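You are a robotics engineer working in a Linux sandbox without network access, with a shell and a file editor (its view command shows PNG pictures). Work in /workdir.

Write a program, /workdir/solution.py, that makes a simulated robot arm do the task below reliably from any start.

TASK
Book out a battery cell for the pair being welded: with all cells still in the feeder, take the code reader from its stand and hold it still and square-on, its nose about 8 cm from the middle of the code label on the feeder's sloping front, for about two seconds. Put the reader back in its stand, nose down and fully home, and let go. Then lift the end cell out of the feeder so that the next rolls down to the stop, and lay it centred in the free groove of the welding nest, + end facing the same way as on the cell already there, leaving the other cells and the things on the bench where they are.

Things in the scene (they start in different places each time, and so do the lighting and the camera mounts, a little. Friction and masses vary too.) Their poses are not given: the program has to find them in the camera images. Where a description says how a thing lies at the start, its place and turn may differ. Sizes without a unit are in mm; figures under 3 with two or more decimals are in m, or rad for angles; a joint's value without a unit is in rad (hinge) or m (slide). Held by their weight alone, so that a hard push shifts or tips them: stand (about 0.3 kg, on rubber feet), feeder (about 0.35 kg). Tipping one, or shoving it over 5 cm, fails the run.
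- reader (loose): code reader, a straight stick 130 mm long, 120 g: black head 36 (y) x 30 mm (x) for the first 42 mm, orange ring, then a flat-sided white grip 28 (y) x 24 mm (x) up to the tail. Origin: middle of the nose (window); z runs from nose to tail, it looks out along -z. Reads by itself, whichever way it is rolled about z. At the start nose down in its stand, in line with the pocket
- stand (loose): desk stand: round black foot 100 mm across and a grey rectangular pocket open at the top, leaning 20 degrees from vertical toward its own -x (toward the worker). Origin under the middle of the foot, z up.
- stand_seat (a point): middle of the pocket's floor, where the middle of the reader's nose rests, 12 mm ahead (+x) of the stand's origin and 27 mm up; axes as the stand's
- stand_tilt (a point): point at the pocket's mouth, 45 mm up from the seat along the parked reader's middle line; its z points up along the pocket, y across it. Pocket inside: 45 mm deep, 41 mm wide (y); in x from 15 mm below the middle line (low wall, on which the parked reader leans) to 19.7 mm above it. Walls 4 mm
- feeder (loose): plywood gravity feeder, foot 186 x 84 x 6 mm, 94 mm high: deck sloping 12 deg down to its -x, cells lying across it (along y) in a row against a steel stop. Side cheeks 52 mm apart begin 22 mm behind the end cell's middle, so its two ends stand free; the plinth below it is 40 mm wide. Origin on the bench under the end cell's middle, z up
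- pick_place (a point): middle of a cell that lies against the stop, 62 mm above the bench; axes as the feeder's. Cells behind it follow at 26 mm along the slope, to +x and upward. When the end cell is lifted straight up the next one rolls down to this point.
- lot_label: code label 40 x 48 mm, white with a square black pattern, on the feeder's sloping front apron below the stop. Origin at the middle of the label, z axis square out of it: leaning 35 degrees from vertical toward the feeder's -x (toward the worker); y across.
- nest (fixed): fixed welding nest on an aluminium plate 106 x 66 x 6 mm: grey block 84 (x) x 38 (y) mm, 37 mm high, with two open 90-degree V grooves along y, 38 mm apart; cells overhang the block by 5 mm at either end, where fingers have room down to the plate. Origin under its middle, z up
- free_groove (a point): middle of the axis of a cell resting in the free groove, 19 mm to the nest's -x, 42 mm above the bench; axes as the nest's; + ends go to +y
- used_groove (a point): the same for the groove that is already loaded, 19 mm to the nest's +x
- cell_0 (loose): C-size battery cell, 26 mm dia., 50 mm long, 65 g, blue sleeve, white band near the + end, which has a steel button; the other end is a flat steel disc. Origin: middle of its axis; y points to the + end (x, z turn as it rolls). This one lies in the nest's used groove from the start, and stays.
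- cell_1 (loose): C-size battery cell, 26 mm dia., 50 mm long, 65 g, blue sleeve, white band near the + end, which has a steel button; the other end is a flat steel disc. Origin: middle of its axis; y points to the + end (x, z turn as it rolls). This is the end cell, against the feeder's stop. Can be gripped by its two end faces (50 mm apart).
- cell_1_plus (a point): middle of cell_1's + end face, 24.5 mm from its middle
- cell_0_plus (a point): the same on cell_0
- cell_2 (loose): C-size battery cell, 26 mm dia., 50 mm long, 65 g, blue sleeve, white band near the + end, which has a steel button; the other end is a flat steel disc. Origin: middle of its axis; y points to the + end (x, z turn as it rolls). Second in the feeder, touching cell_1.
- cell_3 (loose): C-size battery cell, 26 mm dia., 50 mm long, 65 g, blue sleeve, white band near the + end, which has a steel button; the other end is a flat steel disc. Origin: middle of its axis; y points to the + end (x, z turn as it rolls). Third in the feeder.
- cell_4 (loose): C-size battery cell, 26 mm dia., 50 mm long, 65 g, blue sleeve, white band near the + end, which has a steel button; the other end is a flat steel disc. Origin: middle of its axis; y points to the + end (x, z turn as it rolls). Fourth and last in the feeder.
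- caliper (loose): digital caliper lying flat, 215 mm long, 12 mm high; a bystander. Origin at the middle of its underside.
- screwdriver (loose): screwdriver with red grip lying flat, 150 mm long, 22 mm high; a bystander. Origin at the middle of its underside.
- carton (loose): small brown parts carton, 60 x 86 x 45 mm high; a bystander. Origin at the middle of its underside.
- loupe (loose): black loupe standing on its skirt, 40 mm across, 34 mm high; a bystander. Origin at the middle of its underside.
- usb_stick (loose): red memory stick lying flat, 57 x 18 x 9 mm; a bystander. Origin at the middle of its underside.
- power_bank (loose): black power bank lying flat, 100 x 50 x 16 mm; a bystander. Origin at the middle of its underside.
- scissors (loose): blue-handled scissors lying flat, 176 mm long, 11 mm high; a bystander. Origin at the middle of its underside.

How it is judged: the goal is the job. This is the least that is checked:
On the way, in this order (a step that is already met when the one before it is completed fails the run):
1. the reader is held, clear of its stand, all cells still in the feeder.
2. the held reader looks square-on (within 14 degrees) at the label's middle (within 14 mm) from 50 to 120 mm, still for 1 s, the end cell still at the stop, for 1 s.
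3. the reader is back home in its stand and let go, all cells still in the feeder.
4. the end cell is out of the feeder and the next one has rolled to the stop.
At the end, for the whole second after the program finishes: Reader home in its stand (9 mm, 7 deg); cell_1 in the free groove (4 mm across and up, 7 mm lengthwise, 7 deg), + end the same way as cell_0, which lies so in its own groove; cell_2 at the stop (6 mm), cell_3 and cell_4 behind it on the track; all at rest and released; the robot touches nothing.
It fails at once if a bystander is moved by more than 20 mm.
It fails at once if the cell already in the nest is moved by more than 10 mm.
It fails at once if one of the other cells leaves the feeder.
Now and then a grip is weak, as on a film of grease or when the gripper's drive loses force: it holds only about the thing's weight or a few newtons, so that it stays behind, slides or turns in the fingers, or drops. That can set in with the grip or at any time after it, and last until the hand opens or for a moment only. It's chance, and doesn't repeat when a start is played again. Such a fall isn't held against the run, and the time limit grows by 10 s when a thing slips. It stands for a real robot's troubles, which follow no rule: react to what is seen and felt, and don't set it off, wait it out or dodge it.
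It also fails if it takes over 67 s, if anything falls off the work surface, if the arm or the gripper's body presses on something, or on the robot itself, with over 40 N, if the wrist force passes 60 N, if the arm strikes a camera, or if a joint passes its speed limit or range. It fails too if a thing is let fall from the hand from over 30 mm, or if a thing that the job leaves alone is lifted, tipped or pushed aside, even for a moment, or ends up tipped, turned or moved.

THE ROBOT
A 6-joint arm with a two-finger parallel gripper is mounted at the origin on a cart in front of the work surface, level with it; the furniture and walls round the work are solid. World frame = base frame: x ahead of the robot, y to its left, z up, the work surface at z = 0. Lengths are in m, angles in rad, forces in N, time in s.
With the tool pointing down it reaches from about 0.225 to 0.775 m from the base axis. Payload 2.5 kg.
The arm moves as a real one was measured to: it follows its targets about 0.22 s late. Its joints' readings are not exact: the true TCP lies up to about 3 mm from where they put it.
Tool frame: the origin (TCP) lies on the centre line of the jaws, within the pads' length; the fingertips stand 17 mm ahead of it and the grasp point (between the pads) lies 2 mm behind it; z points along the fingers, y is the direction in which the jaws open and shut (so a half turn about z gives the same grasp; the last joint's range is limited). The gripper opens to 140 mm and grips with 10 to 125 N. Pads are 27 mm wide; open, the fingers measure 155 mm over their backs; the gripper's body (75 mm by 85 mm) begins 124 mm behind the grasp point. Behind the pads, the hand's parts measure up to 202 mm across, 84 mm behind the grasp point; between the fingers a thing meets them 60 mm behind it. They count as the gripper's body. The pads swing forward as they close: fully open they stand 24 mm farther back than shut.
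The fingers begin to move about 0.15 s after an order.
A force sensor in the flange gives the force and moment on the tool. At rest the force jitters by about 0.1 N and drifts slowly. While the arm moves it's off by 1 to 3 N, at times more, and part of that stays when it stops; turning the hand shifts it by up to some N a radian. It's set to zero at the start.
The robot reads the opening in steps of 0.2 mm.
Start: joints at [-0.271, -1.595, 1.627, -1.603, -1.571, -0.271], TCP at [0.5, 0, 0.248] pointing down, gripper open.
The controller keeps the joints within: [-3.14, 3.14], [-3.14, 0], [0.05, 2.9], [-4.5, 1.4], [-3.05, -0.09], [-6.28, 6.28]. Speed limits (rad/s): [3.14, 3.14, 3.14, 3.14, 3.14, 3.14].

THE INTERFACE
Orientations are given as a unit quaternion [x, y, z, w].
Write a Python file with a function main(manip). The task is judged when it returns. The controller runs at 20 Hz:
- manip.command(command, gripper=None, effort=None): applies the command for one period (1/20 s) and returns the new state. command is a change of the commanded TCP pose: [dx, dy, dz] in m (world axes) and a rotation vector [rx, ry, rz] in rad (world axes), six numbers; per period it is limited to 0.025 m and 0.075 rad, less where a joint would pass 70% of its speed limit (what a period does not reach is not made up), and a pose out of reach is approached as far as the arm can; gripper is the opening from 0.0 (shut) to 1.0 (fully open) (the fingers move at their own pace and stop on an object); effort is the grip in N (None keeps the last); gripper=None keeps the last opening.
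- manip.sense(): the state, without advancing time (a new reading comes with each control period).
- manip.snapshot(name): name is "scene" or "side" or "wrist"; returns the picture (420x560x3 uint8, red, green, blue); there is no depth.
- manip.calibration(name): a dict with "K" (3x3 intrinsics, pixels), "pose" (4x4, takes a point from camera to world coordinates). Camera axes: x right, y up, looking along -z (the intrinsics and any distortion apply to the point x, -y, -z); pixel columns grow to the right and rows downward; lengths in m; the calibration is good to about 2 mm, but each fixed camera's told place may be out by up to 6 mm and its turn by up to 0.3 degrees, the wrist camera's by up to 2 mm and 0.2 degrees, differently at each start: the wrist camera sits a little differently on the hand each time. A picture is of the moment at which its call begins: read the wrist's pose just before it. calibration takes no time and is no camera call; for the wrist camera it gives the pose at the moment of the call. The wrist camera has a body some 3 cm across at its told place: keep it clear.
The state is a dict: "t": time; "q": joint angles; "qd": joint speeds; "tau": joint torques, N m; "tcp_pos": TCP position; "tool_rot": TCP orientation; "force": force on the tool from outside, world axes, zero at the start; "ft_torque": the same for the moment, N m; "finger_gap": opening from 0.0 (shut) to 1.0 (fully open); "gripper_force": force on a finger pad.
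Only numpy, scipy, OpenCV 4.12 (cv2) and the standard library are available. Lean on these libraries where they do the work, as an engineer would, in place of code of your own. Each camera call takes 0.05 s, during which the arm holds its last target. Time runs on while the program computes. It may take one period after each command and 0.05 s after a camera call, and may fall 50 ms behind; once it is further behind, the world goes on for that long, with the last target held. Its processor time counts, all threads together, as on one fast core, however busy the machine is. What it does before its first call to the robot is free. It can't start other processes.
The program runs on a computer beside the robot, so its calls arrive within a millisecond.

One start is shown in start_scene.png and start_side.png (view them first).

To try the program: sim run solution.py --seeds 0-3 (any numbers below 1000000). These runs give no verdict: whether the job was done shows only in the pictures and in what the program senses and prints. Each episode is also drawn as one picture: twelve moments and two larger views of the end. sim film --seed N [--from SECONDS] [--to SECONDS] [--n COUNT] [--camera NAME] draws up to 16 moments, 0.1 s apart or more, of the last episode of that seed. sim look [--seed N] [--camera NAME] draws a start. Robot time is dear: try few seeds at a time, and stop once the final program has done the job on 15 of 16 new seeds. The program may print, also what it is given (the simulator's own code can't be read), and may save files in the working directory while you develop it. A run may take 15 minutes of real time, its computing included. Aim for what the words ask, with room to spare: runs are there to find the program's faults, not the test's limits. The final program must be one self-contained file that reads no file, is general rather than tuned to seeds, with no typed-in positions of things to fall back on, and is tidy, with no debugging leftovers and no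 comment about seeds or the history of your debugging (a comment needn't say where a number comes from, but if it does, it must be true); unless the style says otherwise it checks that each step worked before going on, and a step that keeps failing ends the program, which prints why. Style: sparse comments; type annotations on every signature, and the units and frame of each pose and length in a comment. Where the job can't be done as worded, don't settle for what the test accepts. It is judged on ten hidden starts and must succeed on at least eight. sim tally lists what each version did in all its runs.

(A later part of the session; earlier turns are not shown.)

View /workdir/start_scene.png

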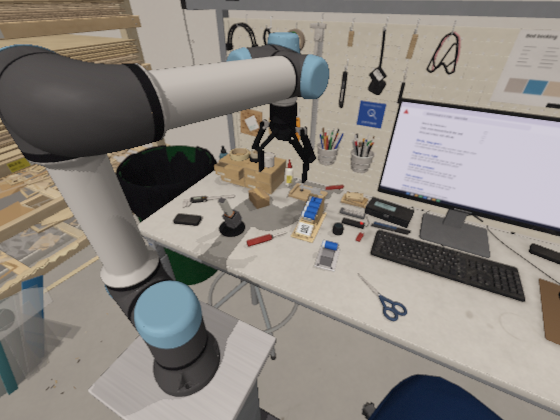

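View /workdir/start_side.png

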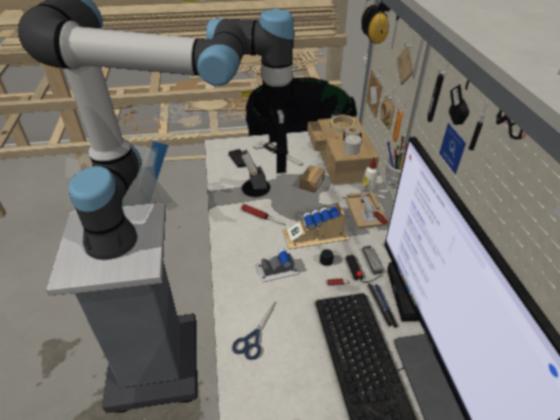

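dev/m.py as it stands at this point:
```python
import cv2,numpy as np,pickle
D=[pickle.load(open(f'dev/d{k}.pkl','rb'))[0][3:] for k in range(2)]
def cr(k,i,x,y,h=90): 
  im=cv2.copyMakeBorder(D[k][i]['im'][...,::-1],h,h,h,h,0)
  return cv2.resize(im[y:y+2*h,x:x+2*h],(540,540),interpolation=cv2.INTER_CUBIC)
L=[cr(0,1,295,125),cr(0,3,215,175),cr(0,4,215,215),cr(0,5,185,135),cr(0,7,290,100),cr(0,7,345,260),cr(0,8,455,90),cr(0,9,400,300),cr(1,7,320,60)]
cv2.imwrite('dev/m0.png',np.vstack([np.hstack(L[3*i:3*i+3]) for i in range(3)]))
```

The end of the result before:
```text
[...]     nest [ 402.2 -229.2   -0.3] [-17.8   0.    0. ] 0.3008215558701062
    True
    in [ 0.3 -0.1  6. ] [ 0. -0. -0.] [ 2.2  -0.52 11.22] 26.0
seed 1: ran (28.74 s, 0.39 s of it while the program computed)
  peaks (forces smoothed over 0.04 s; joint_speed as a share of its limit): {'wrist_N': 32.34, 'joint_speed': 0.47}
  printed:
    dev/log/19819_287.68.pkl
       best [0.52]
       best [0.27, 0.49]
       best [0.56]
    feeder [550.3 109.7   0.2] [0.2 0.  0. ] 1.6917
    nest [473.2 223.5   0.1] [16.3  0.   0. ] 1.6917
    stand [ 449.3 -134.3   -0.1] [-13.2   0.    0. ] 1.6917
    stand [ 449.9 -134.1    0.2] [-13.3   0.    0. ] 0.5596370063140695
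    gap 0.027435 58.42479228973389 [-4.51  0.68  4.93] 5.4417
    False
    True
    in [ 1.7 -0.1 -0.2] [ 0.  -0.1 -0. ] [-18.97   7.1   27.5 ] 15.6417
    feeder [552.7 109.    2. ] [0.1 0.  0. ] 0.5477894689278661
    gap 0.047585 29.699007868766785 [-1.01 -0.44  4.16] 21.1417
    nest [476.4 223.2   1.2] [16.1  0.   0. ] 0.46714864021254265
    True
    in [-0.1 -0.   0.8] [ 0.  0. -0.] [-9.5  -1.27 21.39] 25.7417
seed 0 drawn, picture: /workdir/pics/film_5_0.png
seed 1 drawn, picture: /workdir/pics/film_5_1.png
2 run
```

View /workdir/pics/film_5_0.png

```bash
cd /workdir; sed -i "s|f\"dev/log/{int(_t.time())%100000}_{m.calibration('wrist')\['K'\]\[0,2\]:.2f}.pkl\"|f\"dev/log/{int(_t.time())%100000}_{os.urandom(2).hex()}.pkl\"|" dev/wrap.py; grep urandom dev/wrap.py; cat > dev/sheet.py <<'E'
import sys,pickle,cv2,numpy as np
o,l=pickle.load(open(sys.argv[1],'rb'))
ims=[]
for v in o:
    im=v['im'][...,::-1].copy();cv2.putText(im,f"{len(ims)} t={v['s']['t']:.1f}",(5,20),0,.7,(0,255,0),2);ims.append(im)
if len(sys.argv)>2: ims=ims[int(sys.argv[2]):int(sys.argv[3])]
while len(ims)%4: ims.append(ims[0]*0)
cv2.imwrite('dev/m0.png',np.vstack([np.hstack(ims[i:i+4]) for i in range(0,len(ims),4)]))
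E
python3 dev/sheet.py dev/log/19819_287.68.pkl; python3 - <<'E'
import pickle,numpy as np
np.set_printoptions(precision=1,suppress=True)
o,l=pickle.load(open('dev/log/19819_287.68.pkl','rb'))
for s in l:
    t=s['t']
    if 4.5<t<7 or 14.6<t<16.5 or 20.3<t<22 or 24.9<t<26.6: print(round(t,2),s['tcp_pos']*1e3,s['force'],round(s['finger_gap']*140,1),round(s['gripper_force'],1))
E
```

View /workdir/dev/m0.png

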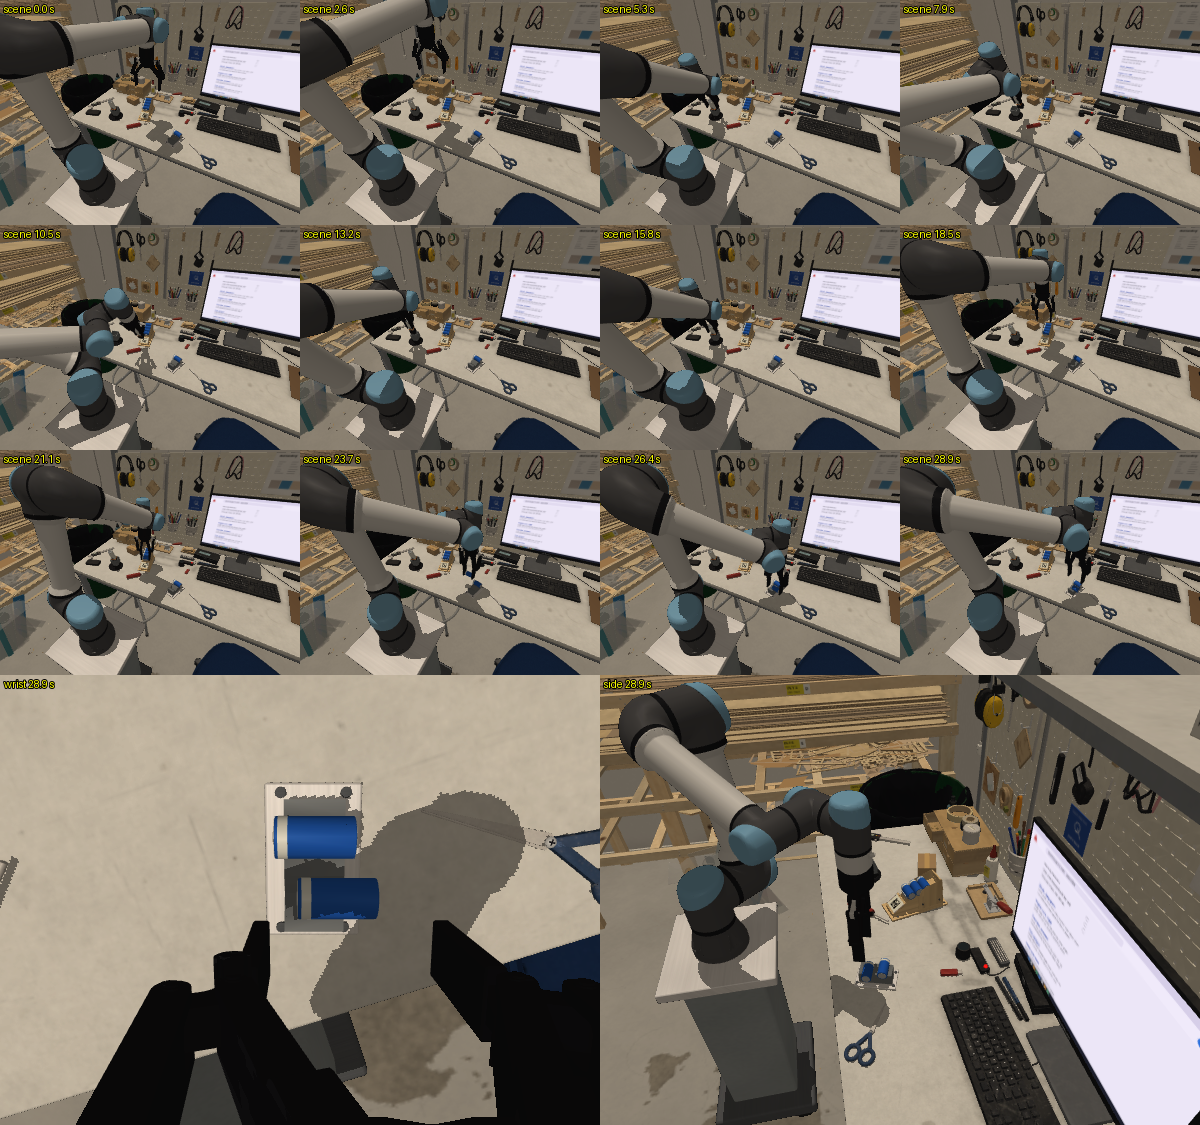

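```text
    w=_M(m); f=f"dev/log/{int(_t.time())%100000}_{os.urandom(2).hex()}.pkl"; print(f)
4.55 [410.9 224.  146.5] [-1.8  1.   0.5] 64.9 0.0
4.6 [413.1 224.5 140. ] [-2.   0.7  0.8] 64.9 0.0
4.65 [415.4 225.  133.5] [-1.8  0.2  0.2] 64.9 0.0
4.7 [417.4 225.5 127.3] [-2.4  0.1  1. ] 64.9 0.0
4.75 [419.3 225.9 121.8] [-2.2 -0.5  0.5] 64.9 0.0
4.8 [420.8 226.2 117.1] [-2.4  0.4 -0.2] 64.9 0.0
4.85 [422.  226.5 113.5] [-1.9 -0.3 -0.1] 64.9 0.0
4.9 [422.8 226.7 110.9] [-2.   0.3  0.2] 64.9 0.0
4.95 [423.4 226.8 109.1] [-2.1  0.7  0. ] 64.9 0.0
5.0 [423.8 226.9 107.9] [-2.4  0.2  0.4] 64.9 0.0
5.05 [424.1 227.  107.2] [-2.4  0.2  0.7] 64.9 0.0
5.1 [424.2 227.1 106.7] [-2.5  0.2  0.5] 64.9 0.0
5.15 [424.4 227.1 106.4] [-2.8  0.1  0.5] 64.9 0.0
5.2 [424.4 227.1 106.2] [-2.7 -0.   0.6] 64.9 0.0
5.3 [424.5 227.1 106. ] [-2.4  0.2  0.7] 64.9 0.0
5.35 [424.5 227.1 105.9] [-2.4  0.4  1.2] 64.9 0.0
5.4 [424.6 227.1 105.9] [-2.6  0.3  0.7] 64.9 0.0
5.45 [424.6 227.1 105.9] [-2.5  0.1  0.9] 55.0 0.0
5.5 [424.6 227.1 105.8] [-2.6  0.   0.6] 42.6 0.0
5.55 [424.6 227.1 105.8] [-2.9  1.2  1.7] 30.2 0.4
5.6 [424.6 227.1 105.9] [-3.4 -0.6  2.3] 27.4 58.3
5.65 [424.6 227.1 105.9] [-3.5 -0.3  2.5] 27.4 58.3
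5.7 [424.6 227.1 105.9] [-3.6 -0.2  2.3] 27.4 58.3
5.75 [424.6 227.1 105.9] [-3.4 -0.4  2.2] 27.4 58.3
5.85 [424.6 227.1 105.9] [-3.4 -0.4  2.3] 27.4 58.3
5.9 [424.6 227.1 105.9] [-2.8 -0.4  1.4] 27.4 58.3
5.95 [424.5 227.1 106. ] [-1.4  0.1 -0.4] 27.4 58.4
6.0 [424.3 227.  106.6] [-0.9  0.7 -0.3] 27.4 58.4
6.05 [423.9 226.9 107.7] [-1.3  0.6 -0.7] 27.4 58.4
6.1 [423.2 226.8 109.6] [-1.   1.3 -1.2] 27.4 58.4
6.15 [422.3 226.6 112.2] [-1.1  0.8 -0.9] 27.4 58.4
6.2 [421.2 226.3 115.5] [-1.4  0.3 -1. ] 27.4 58.5
6.25 [419.8 226.  119.6] [-2.5  0.4 -1.2] 27.4 58.5
6.3 [418.2 225.6 124.4] [-2.6  0.1 -1. ] 27.4 58.5
6.35 [416.5 225.2 129.7] [-2.   0.3 -0.5] 27.4 58.5
6.4 [414.6 224.8 135.4] [-2.2  0.2 -1.3] 27.4 58.5
6.45 [412.6 224.3 141.4] [-2.2  0.8 -1. ] 27.4 58.5
6.5 [410.6 223.9 147.6] [-2.9  0.1 -1. ] 27.4 58.5
6.55 [408.6 223.4 153.6] [-3.  -0.2 -0.9] 27.4 58.5
6.6 [406.6 222.9 159.5] [-2.3 -0.3 -0.6] 27.4 58.5
6.65 [404.8 222.5 164.9] [-1.6  0.2 -0.8] 27.4 58.5
6.7 [403.1 222.1 169.9] [-1.2  0.5 -0.2] 27.4 58.5
6.75 [401.6 221.7 174.2] [-2.3  0.4 -0. ] 27.4 58.5
6.8 [400.3 221.5 177.7] [-2.8  0.4 -0.4] 27.4 58.5
6.85 [399.4 221.2 180.4] [-1.7  0.4 -0.2] 27.4 58.5
6.9 [398.7 221.1 182.3] [-2.5  0.3  0.7] 27.4 58.5
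6.95 [398.2 221.  183.5] [-2.5  0.4 -0. ] 27.4 58.5
14.65 [423.  226.8 114.3] [-2.4  0.  -0.6] 27.4 58.5
14.7 [423.1 226.8 114.1] [-2.2  0.1 -0.3] 27.4 58.5
14.75 [423.2 226.8 113.8] [-2.5  0.  -0.4] 27.4 58.5
14.8 [423.3 226.8 113.5] [-2.3  0.1 -0.4] 27.4 58.5
14.85 [423.4 226.9 113.1] [-2.3  0.  -0.3] 27.4 58.5
14.9 [423.6 226.9 112.6] [-2.4 -0.  -0.3] 27.4 58.5
14.95 [423.7 226.9 112.1] [-2.3  0.2 -0.5] 27.4 58.5
15.0 [423.9 227.  111.6] [-2.5  0.2 -0.4] 27.4 58.5
15.05 [424. 227. 111.] [-2.4 -0.   0.2] 27.4 58.5
15.1 [424.2 227.1 110.5] [-2.3  0.6  0.2] 27.4 58.5
15.15 [424.4 227.1 110. ] [-3.1  0.3 -0.2] 27.4 58.5
15.2 [424.6 227.1 109.4] [-2.6 -0.1  0.2] 27.4 58.5
15.25 [424.7 227.2 108.8] [-2.3  0.3  0.2] 27.4 58.5
15.3 [424.9 227.2 108.3] [-2.2 -0.1 -0.2] 27.4 58.5
15.35 [425.1 227.3 107.7] [-2.3 -0.1 -0.2] 27.4 58.5
15.4 [425.3 227.3 107.2] [-2.5  0.  -0.3] 27.4 58.5
15.45 [425.4 227.3 106.6] [-2.2  0.4 -0.2] 27.4 58.5
15.5 [425.7 227.4 106.2] [-8.1 -1.  10.8] 27.4 59.7
15.55 [426.1 227.6 106.1] [-17.7  -3.3  23.5] 27.4 61.4
15.6 [426.4 227.6 106.1] [-13.5  -2.6  20. ] 27.4 60.8
15.65 [426.3 227.6 106.2] [-10.5  -2.   14.5] 27.4 60.5
15.7 [426.2 227.6 106.2] [-7.3 -0.8  9.5] 27.4 59.7
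15.75 [425.9 227.5 105.9] [-1.7  0.   0.2] 37.4 0.0
15.8 [425.8 227.5 105.9] [-2.1  0.4  0.3] 49.8 0.0
15.85 [425.8 227.4 106. ] [-2.2  0.5  0.6] 62.2 0.0
15.9 [425.8 227.4 106. ] [-2.   0.4  0.3] 64.9 0.0
15.95 [425.7 227.4 106.1] [-2.   0.7  0.4] 64.9 0.0
16.0 [425.7 227.4 106.1] [-2.   0.6  0.5] 64.9 0.0
16.05 [425.7 227.4 106.1] [-2.3  0.5  0.3] 64.9 0.0
16.1 [425.7 227.4 106.1] [-1.8  0.7  0.6] 64.9 0.0
16.15 [425.6 227.4 106.2] [-2.1  0.5  0. ] 64.9 0.0
16.2 [425.4 227.3 106.6] [-1.8  0.2 -0.3] 64.9 0.0
16.25 [424.9 227.2 107.9] [-1.8  0.1  0. ] 64.9 0.0
16.3 [424.  227.  110.3] [-1.7 -0.1 -0.9] 64.9 0.0
16.35 [422.5 226.6 114.3] [-2.3 -0.1 -0.5] 64.9 0.0
16.4 [420.6 226.2 119.7] [-2.6 -0.2 -0.6] 64.9 0.0
16.45 [418.3 225.6 126.4] [-2.1 -0.1 -0.5] 64.9 0.0
20.35 [541.   43.5  70.8] [-2.5 -0.  -0. ] 80.0 0.0
20.4 [541.   43.5  70.5] [-2.6 -0.2  0.1] 80.0 0.0
20.45 [541.   43.5  70.3] [-2.2 -0.   0. ] 80.0 0.0
20.55 [541.1  43.5  70.1] [-2.2 -0.1 -0.1] 80.0 0.0
20.6 [541.1  43.5  70.1] [-1.9 -0.1  0.1] 80.0 0.0
20.65 [541.1  43.5  70.1] [-2.   0.1  0.1] 80.0 0.0
20.7 [541.1  43.5  70.1] [-2.   0.1 -0.2] 70.1 0.0
20.75 [541.1  43.5  70. ] [-1.9 -0.   0. ] 57.7 0.0
20.8 [541.1  43.5  70.1] [-4.2 -0.6  5.8] 47.6 29.5
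20.85 [541.2  43.5  70.2] [-3.3 -0.4  3.5] 47.6 29.5
20.9 [541.2  43.5  70.2] [-3.2 -0.3  3.3] 47.6 29.5
21.0 [541.2  43.5  70.2] [-3.5 -0.4  3.5] 47.6 29.6
21.05 [541.2  43.5  70.3] [-2.9 -0.4  2.5] 47.6 29.5
21.1 [541.1  43.5  70.3] [-2.6 -0.  -0.4] 47.6 29.7
21.15 [541.   43.5  70.6] [-2.3  0.1 -0.9] 47.6 29.8
21.2 [540.9  43.5  71.4] [-3.3  0.1 -0.9] 47.6 29.8
21.25 [540.8  43.5  72.8] [-2.7  0.  -1.2] 47.6 29.8
21.3 [540.8  43.5  74.8] [-3.6  1.1 -1.9] 47.6 29.8
21.35 [540.9  43.5  77.4] [-2.8 -0.  -0.9] 47.6 29.8
21.4 [541.   43.5  80.5] [-2.2  0.9 -1.4] 47.6 29.8
21.45 [541.   43.5  84. ] [-2.9  0.6 -1.6] 47.6 29.8
21.5 [541.   43.5  87.9] [-2.4  0.5 -1.7] 47.6 29.8
21.55 [541.1  43.5  92. ] [-3.   0.9 -1.2] 47.6 29.8
21.6 [541.1  43.5  96.2] [-2.1  0.3 -1. ] 47.6 29.8
21.65 [541.2  43.5 100.3] [-2.5  1.2 -1. ] 47.6 29.8
21.7 [541.2  43.5 104.3] [-2.9  0.  -0.9] 47.6 29.8
21.75 [541.2  43.5 107.9] [-2.1  1.7 -0.9] 47.6 29.8
21.8 [541.2  43.5 111.1] [-2.2  0.6 -0.6] 47.6 29.8
21.85 [541.2  43.5 113.7] [-1.8  0.2 -0.1] 47.6 29.8
21.9 [541.2  43.5 115.7] [-2.5  0.2 -0.4] 47.6 29.8
21.95 [541.2  43.5 117.1] [-2.6  0.5 -0.8] 47.6 29.8
24.95 [ 378.6 -225.4   73. ] [ 2.2 -0.7 -0.6] 47.6 29.8
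25.0 [ 378.6 -225.4   72.9] [ 1.9 -0.6 -0.4] 47.6 29.8
25.05 [ 378.6 -225.3   72.6] [ 2.3 -0.8 -0.3] 47.6 29.8
25.1 [ 378.7 -225.2   71.9] [ 2.  -0.8 -0.3] 47.6 29.8
25.15 [ 378.7 -225.    70.6] [ 2.4 -0.9 -0.4] 47.6 29.8
25.2 [ 378.8 -224.6   68.6] [ 2.2 -0.8 -0.2] 47.6 29.8
25.25 [ 378.9 -224.2   66.3] [ 2.9 -1.9 -0.1] 47.6 29.8
25.3 [ 379.  -223.6   63.7] [ 2.2 -0.8 -0.2] 47.6 29.8
25.35 [ 379.1 -223.1   61.3] [ 1.9 -0.8 -0.8] 47.6 29.8
25.4 [ 379.1 -222.7   59.3] [ 2.9 -1.1 -0.6] 47.6 29.8
25.45 [ 379.2 -222.4   57.8] [ 2.6 -0.7 -0.8] 47.6 29.8
25.5 [ 379.2 -222.2   56.7] [ 2.5 -0.7 -0.4] 47.6 29.8
25.55 [ 379.2 -222.    56. ] [ 2.3 -1.3 -0.3] 47.6 29.8
25.6 [ 379.2 -222.    55.5] [ 2.6 -1.3 -0.4] 47.6 29.8
25.65 [ 379.3 -221.9   55.2] [ 2.6 -1.  -0.2] 47.6 29.8
25.7 [ 379.3 -221.9   55. ] [ 2.4 -1.2  0.2] 47.6 29.8
25.75 [ 379.3 -221.8   54.9] [ 2.4 -1.1  0.3] 47.7 28.5
25.8 [ 379.3 -221.8   54.8] [ 2.2 -1.   0.1] 47.7 27.9
25.85 [ 379.3 -221.8   54.6] [ 2.4 -1.1  0.1] 47.7 27.9
25.9 [ 379.3 -221.8   54.3] [ 2.4 -0.8 -0. ] 47.7 27.8
25.95 [ 379.3 -221.8   53.9] [ 2.3 -0.5  3.6] 47.7 29.5
26.0 [ 379.6 -222.    53.7] [ 2.2 -0.5 11.2] 47.9 29.3
26.05 [ 379.8 -222.2   53.7] [ 2.2 -0.4 13.2] 48.0 28.3
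26.1 [ 379.8 -222.2   53.8] [ 2.8 -1.   9.3] 48.0 26.2
26.15 [ 379.7 -222.2   53.8] [ 2.7 -1.3  6.1] 48.0 24.7
26.2 [ 379.4 -221.9   53.7] [ 2.1 -1.1  0.2] 58.0 0.0
26.25 [ 379.3 -221.8   53.7] [ 2.5 -0.9  0.5] 70.4 0.0
26.3 [ 379.3 -221.8   53.7] [ 2.5 -0.9 -0. ] 74.9 0.0
26.35 [ 379.3 -221.8   53.8] [ 2.5 -1.   0.2] 75.0 0.0
26.4 [ 379.3 -221.8   53.8] [ 2.3 -1.   0.3] 75.0 0.0
26.45 [ 379.3 -221.8   53.8] [ 2.3 -1.1  0.1] 75.0 0.0
26.5 [ 379.3 -221.8   53.9] [ 2.1 -1.   0.3] 75.0 0.0
26.55 [ 379.3 -221.8   54.3] [ 2.3 -1.2 -0.6] 75.0 0.0
```

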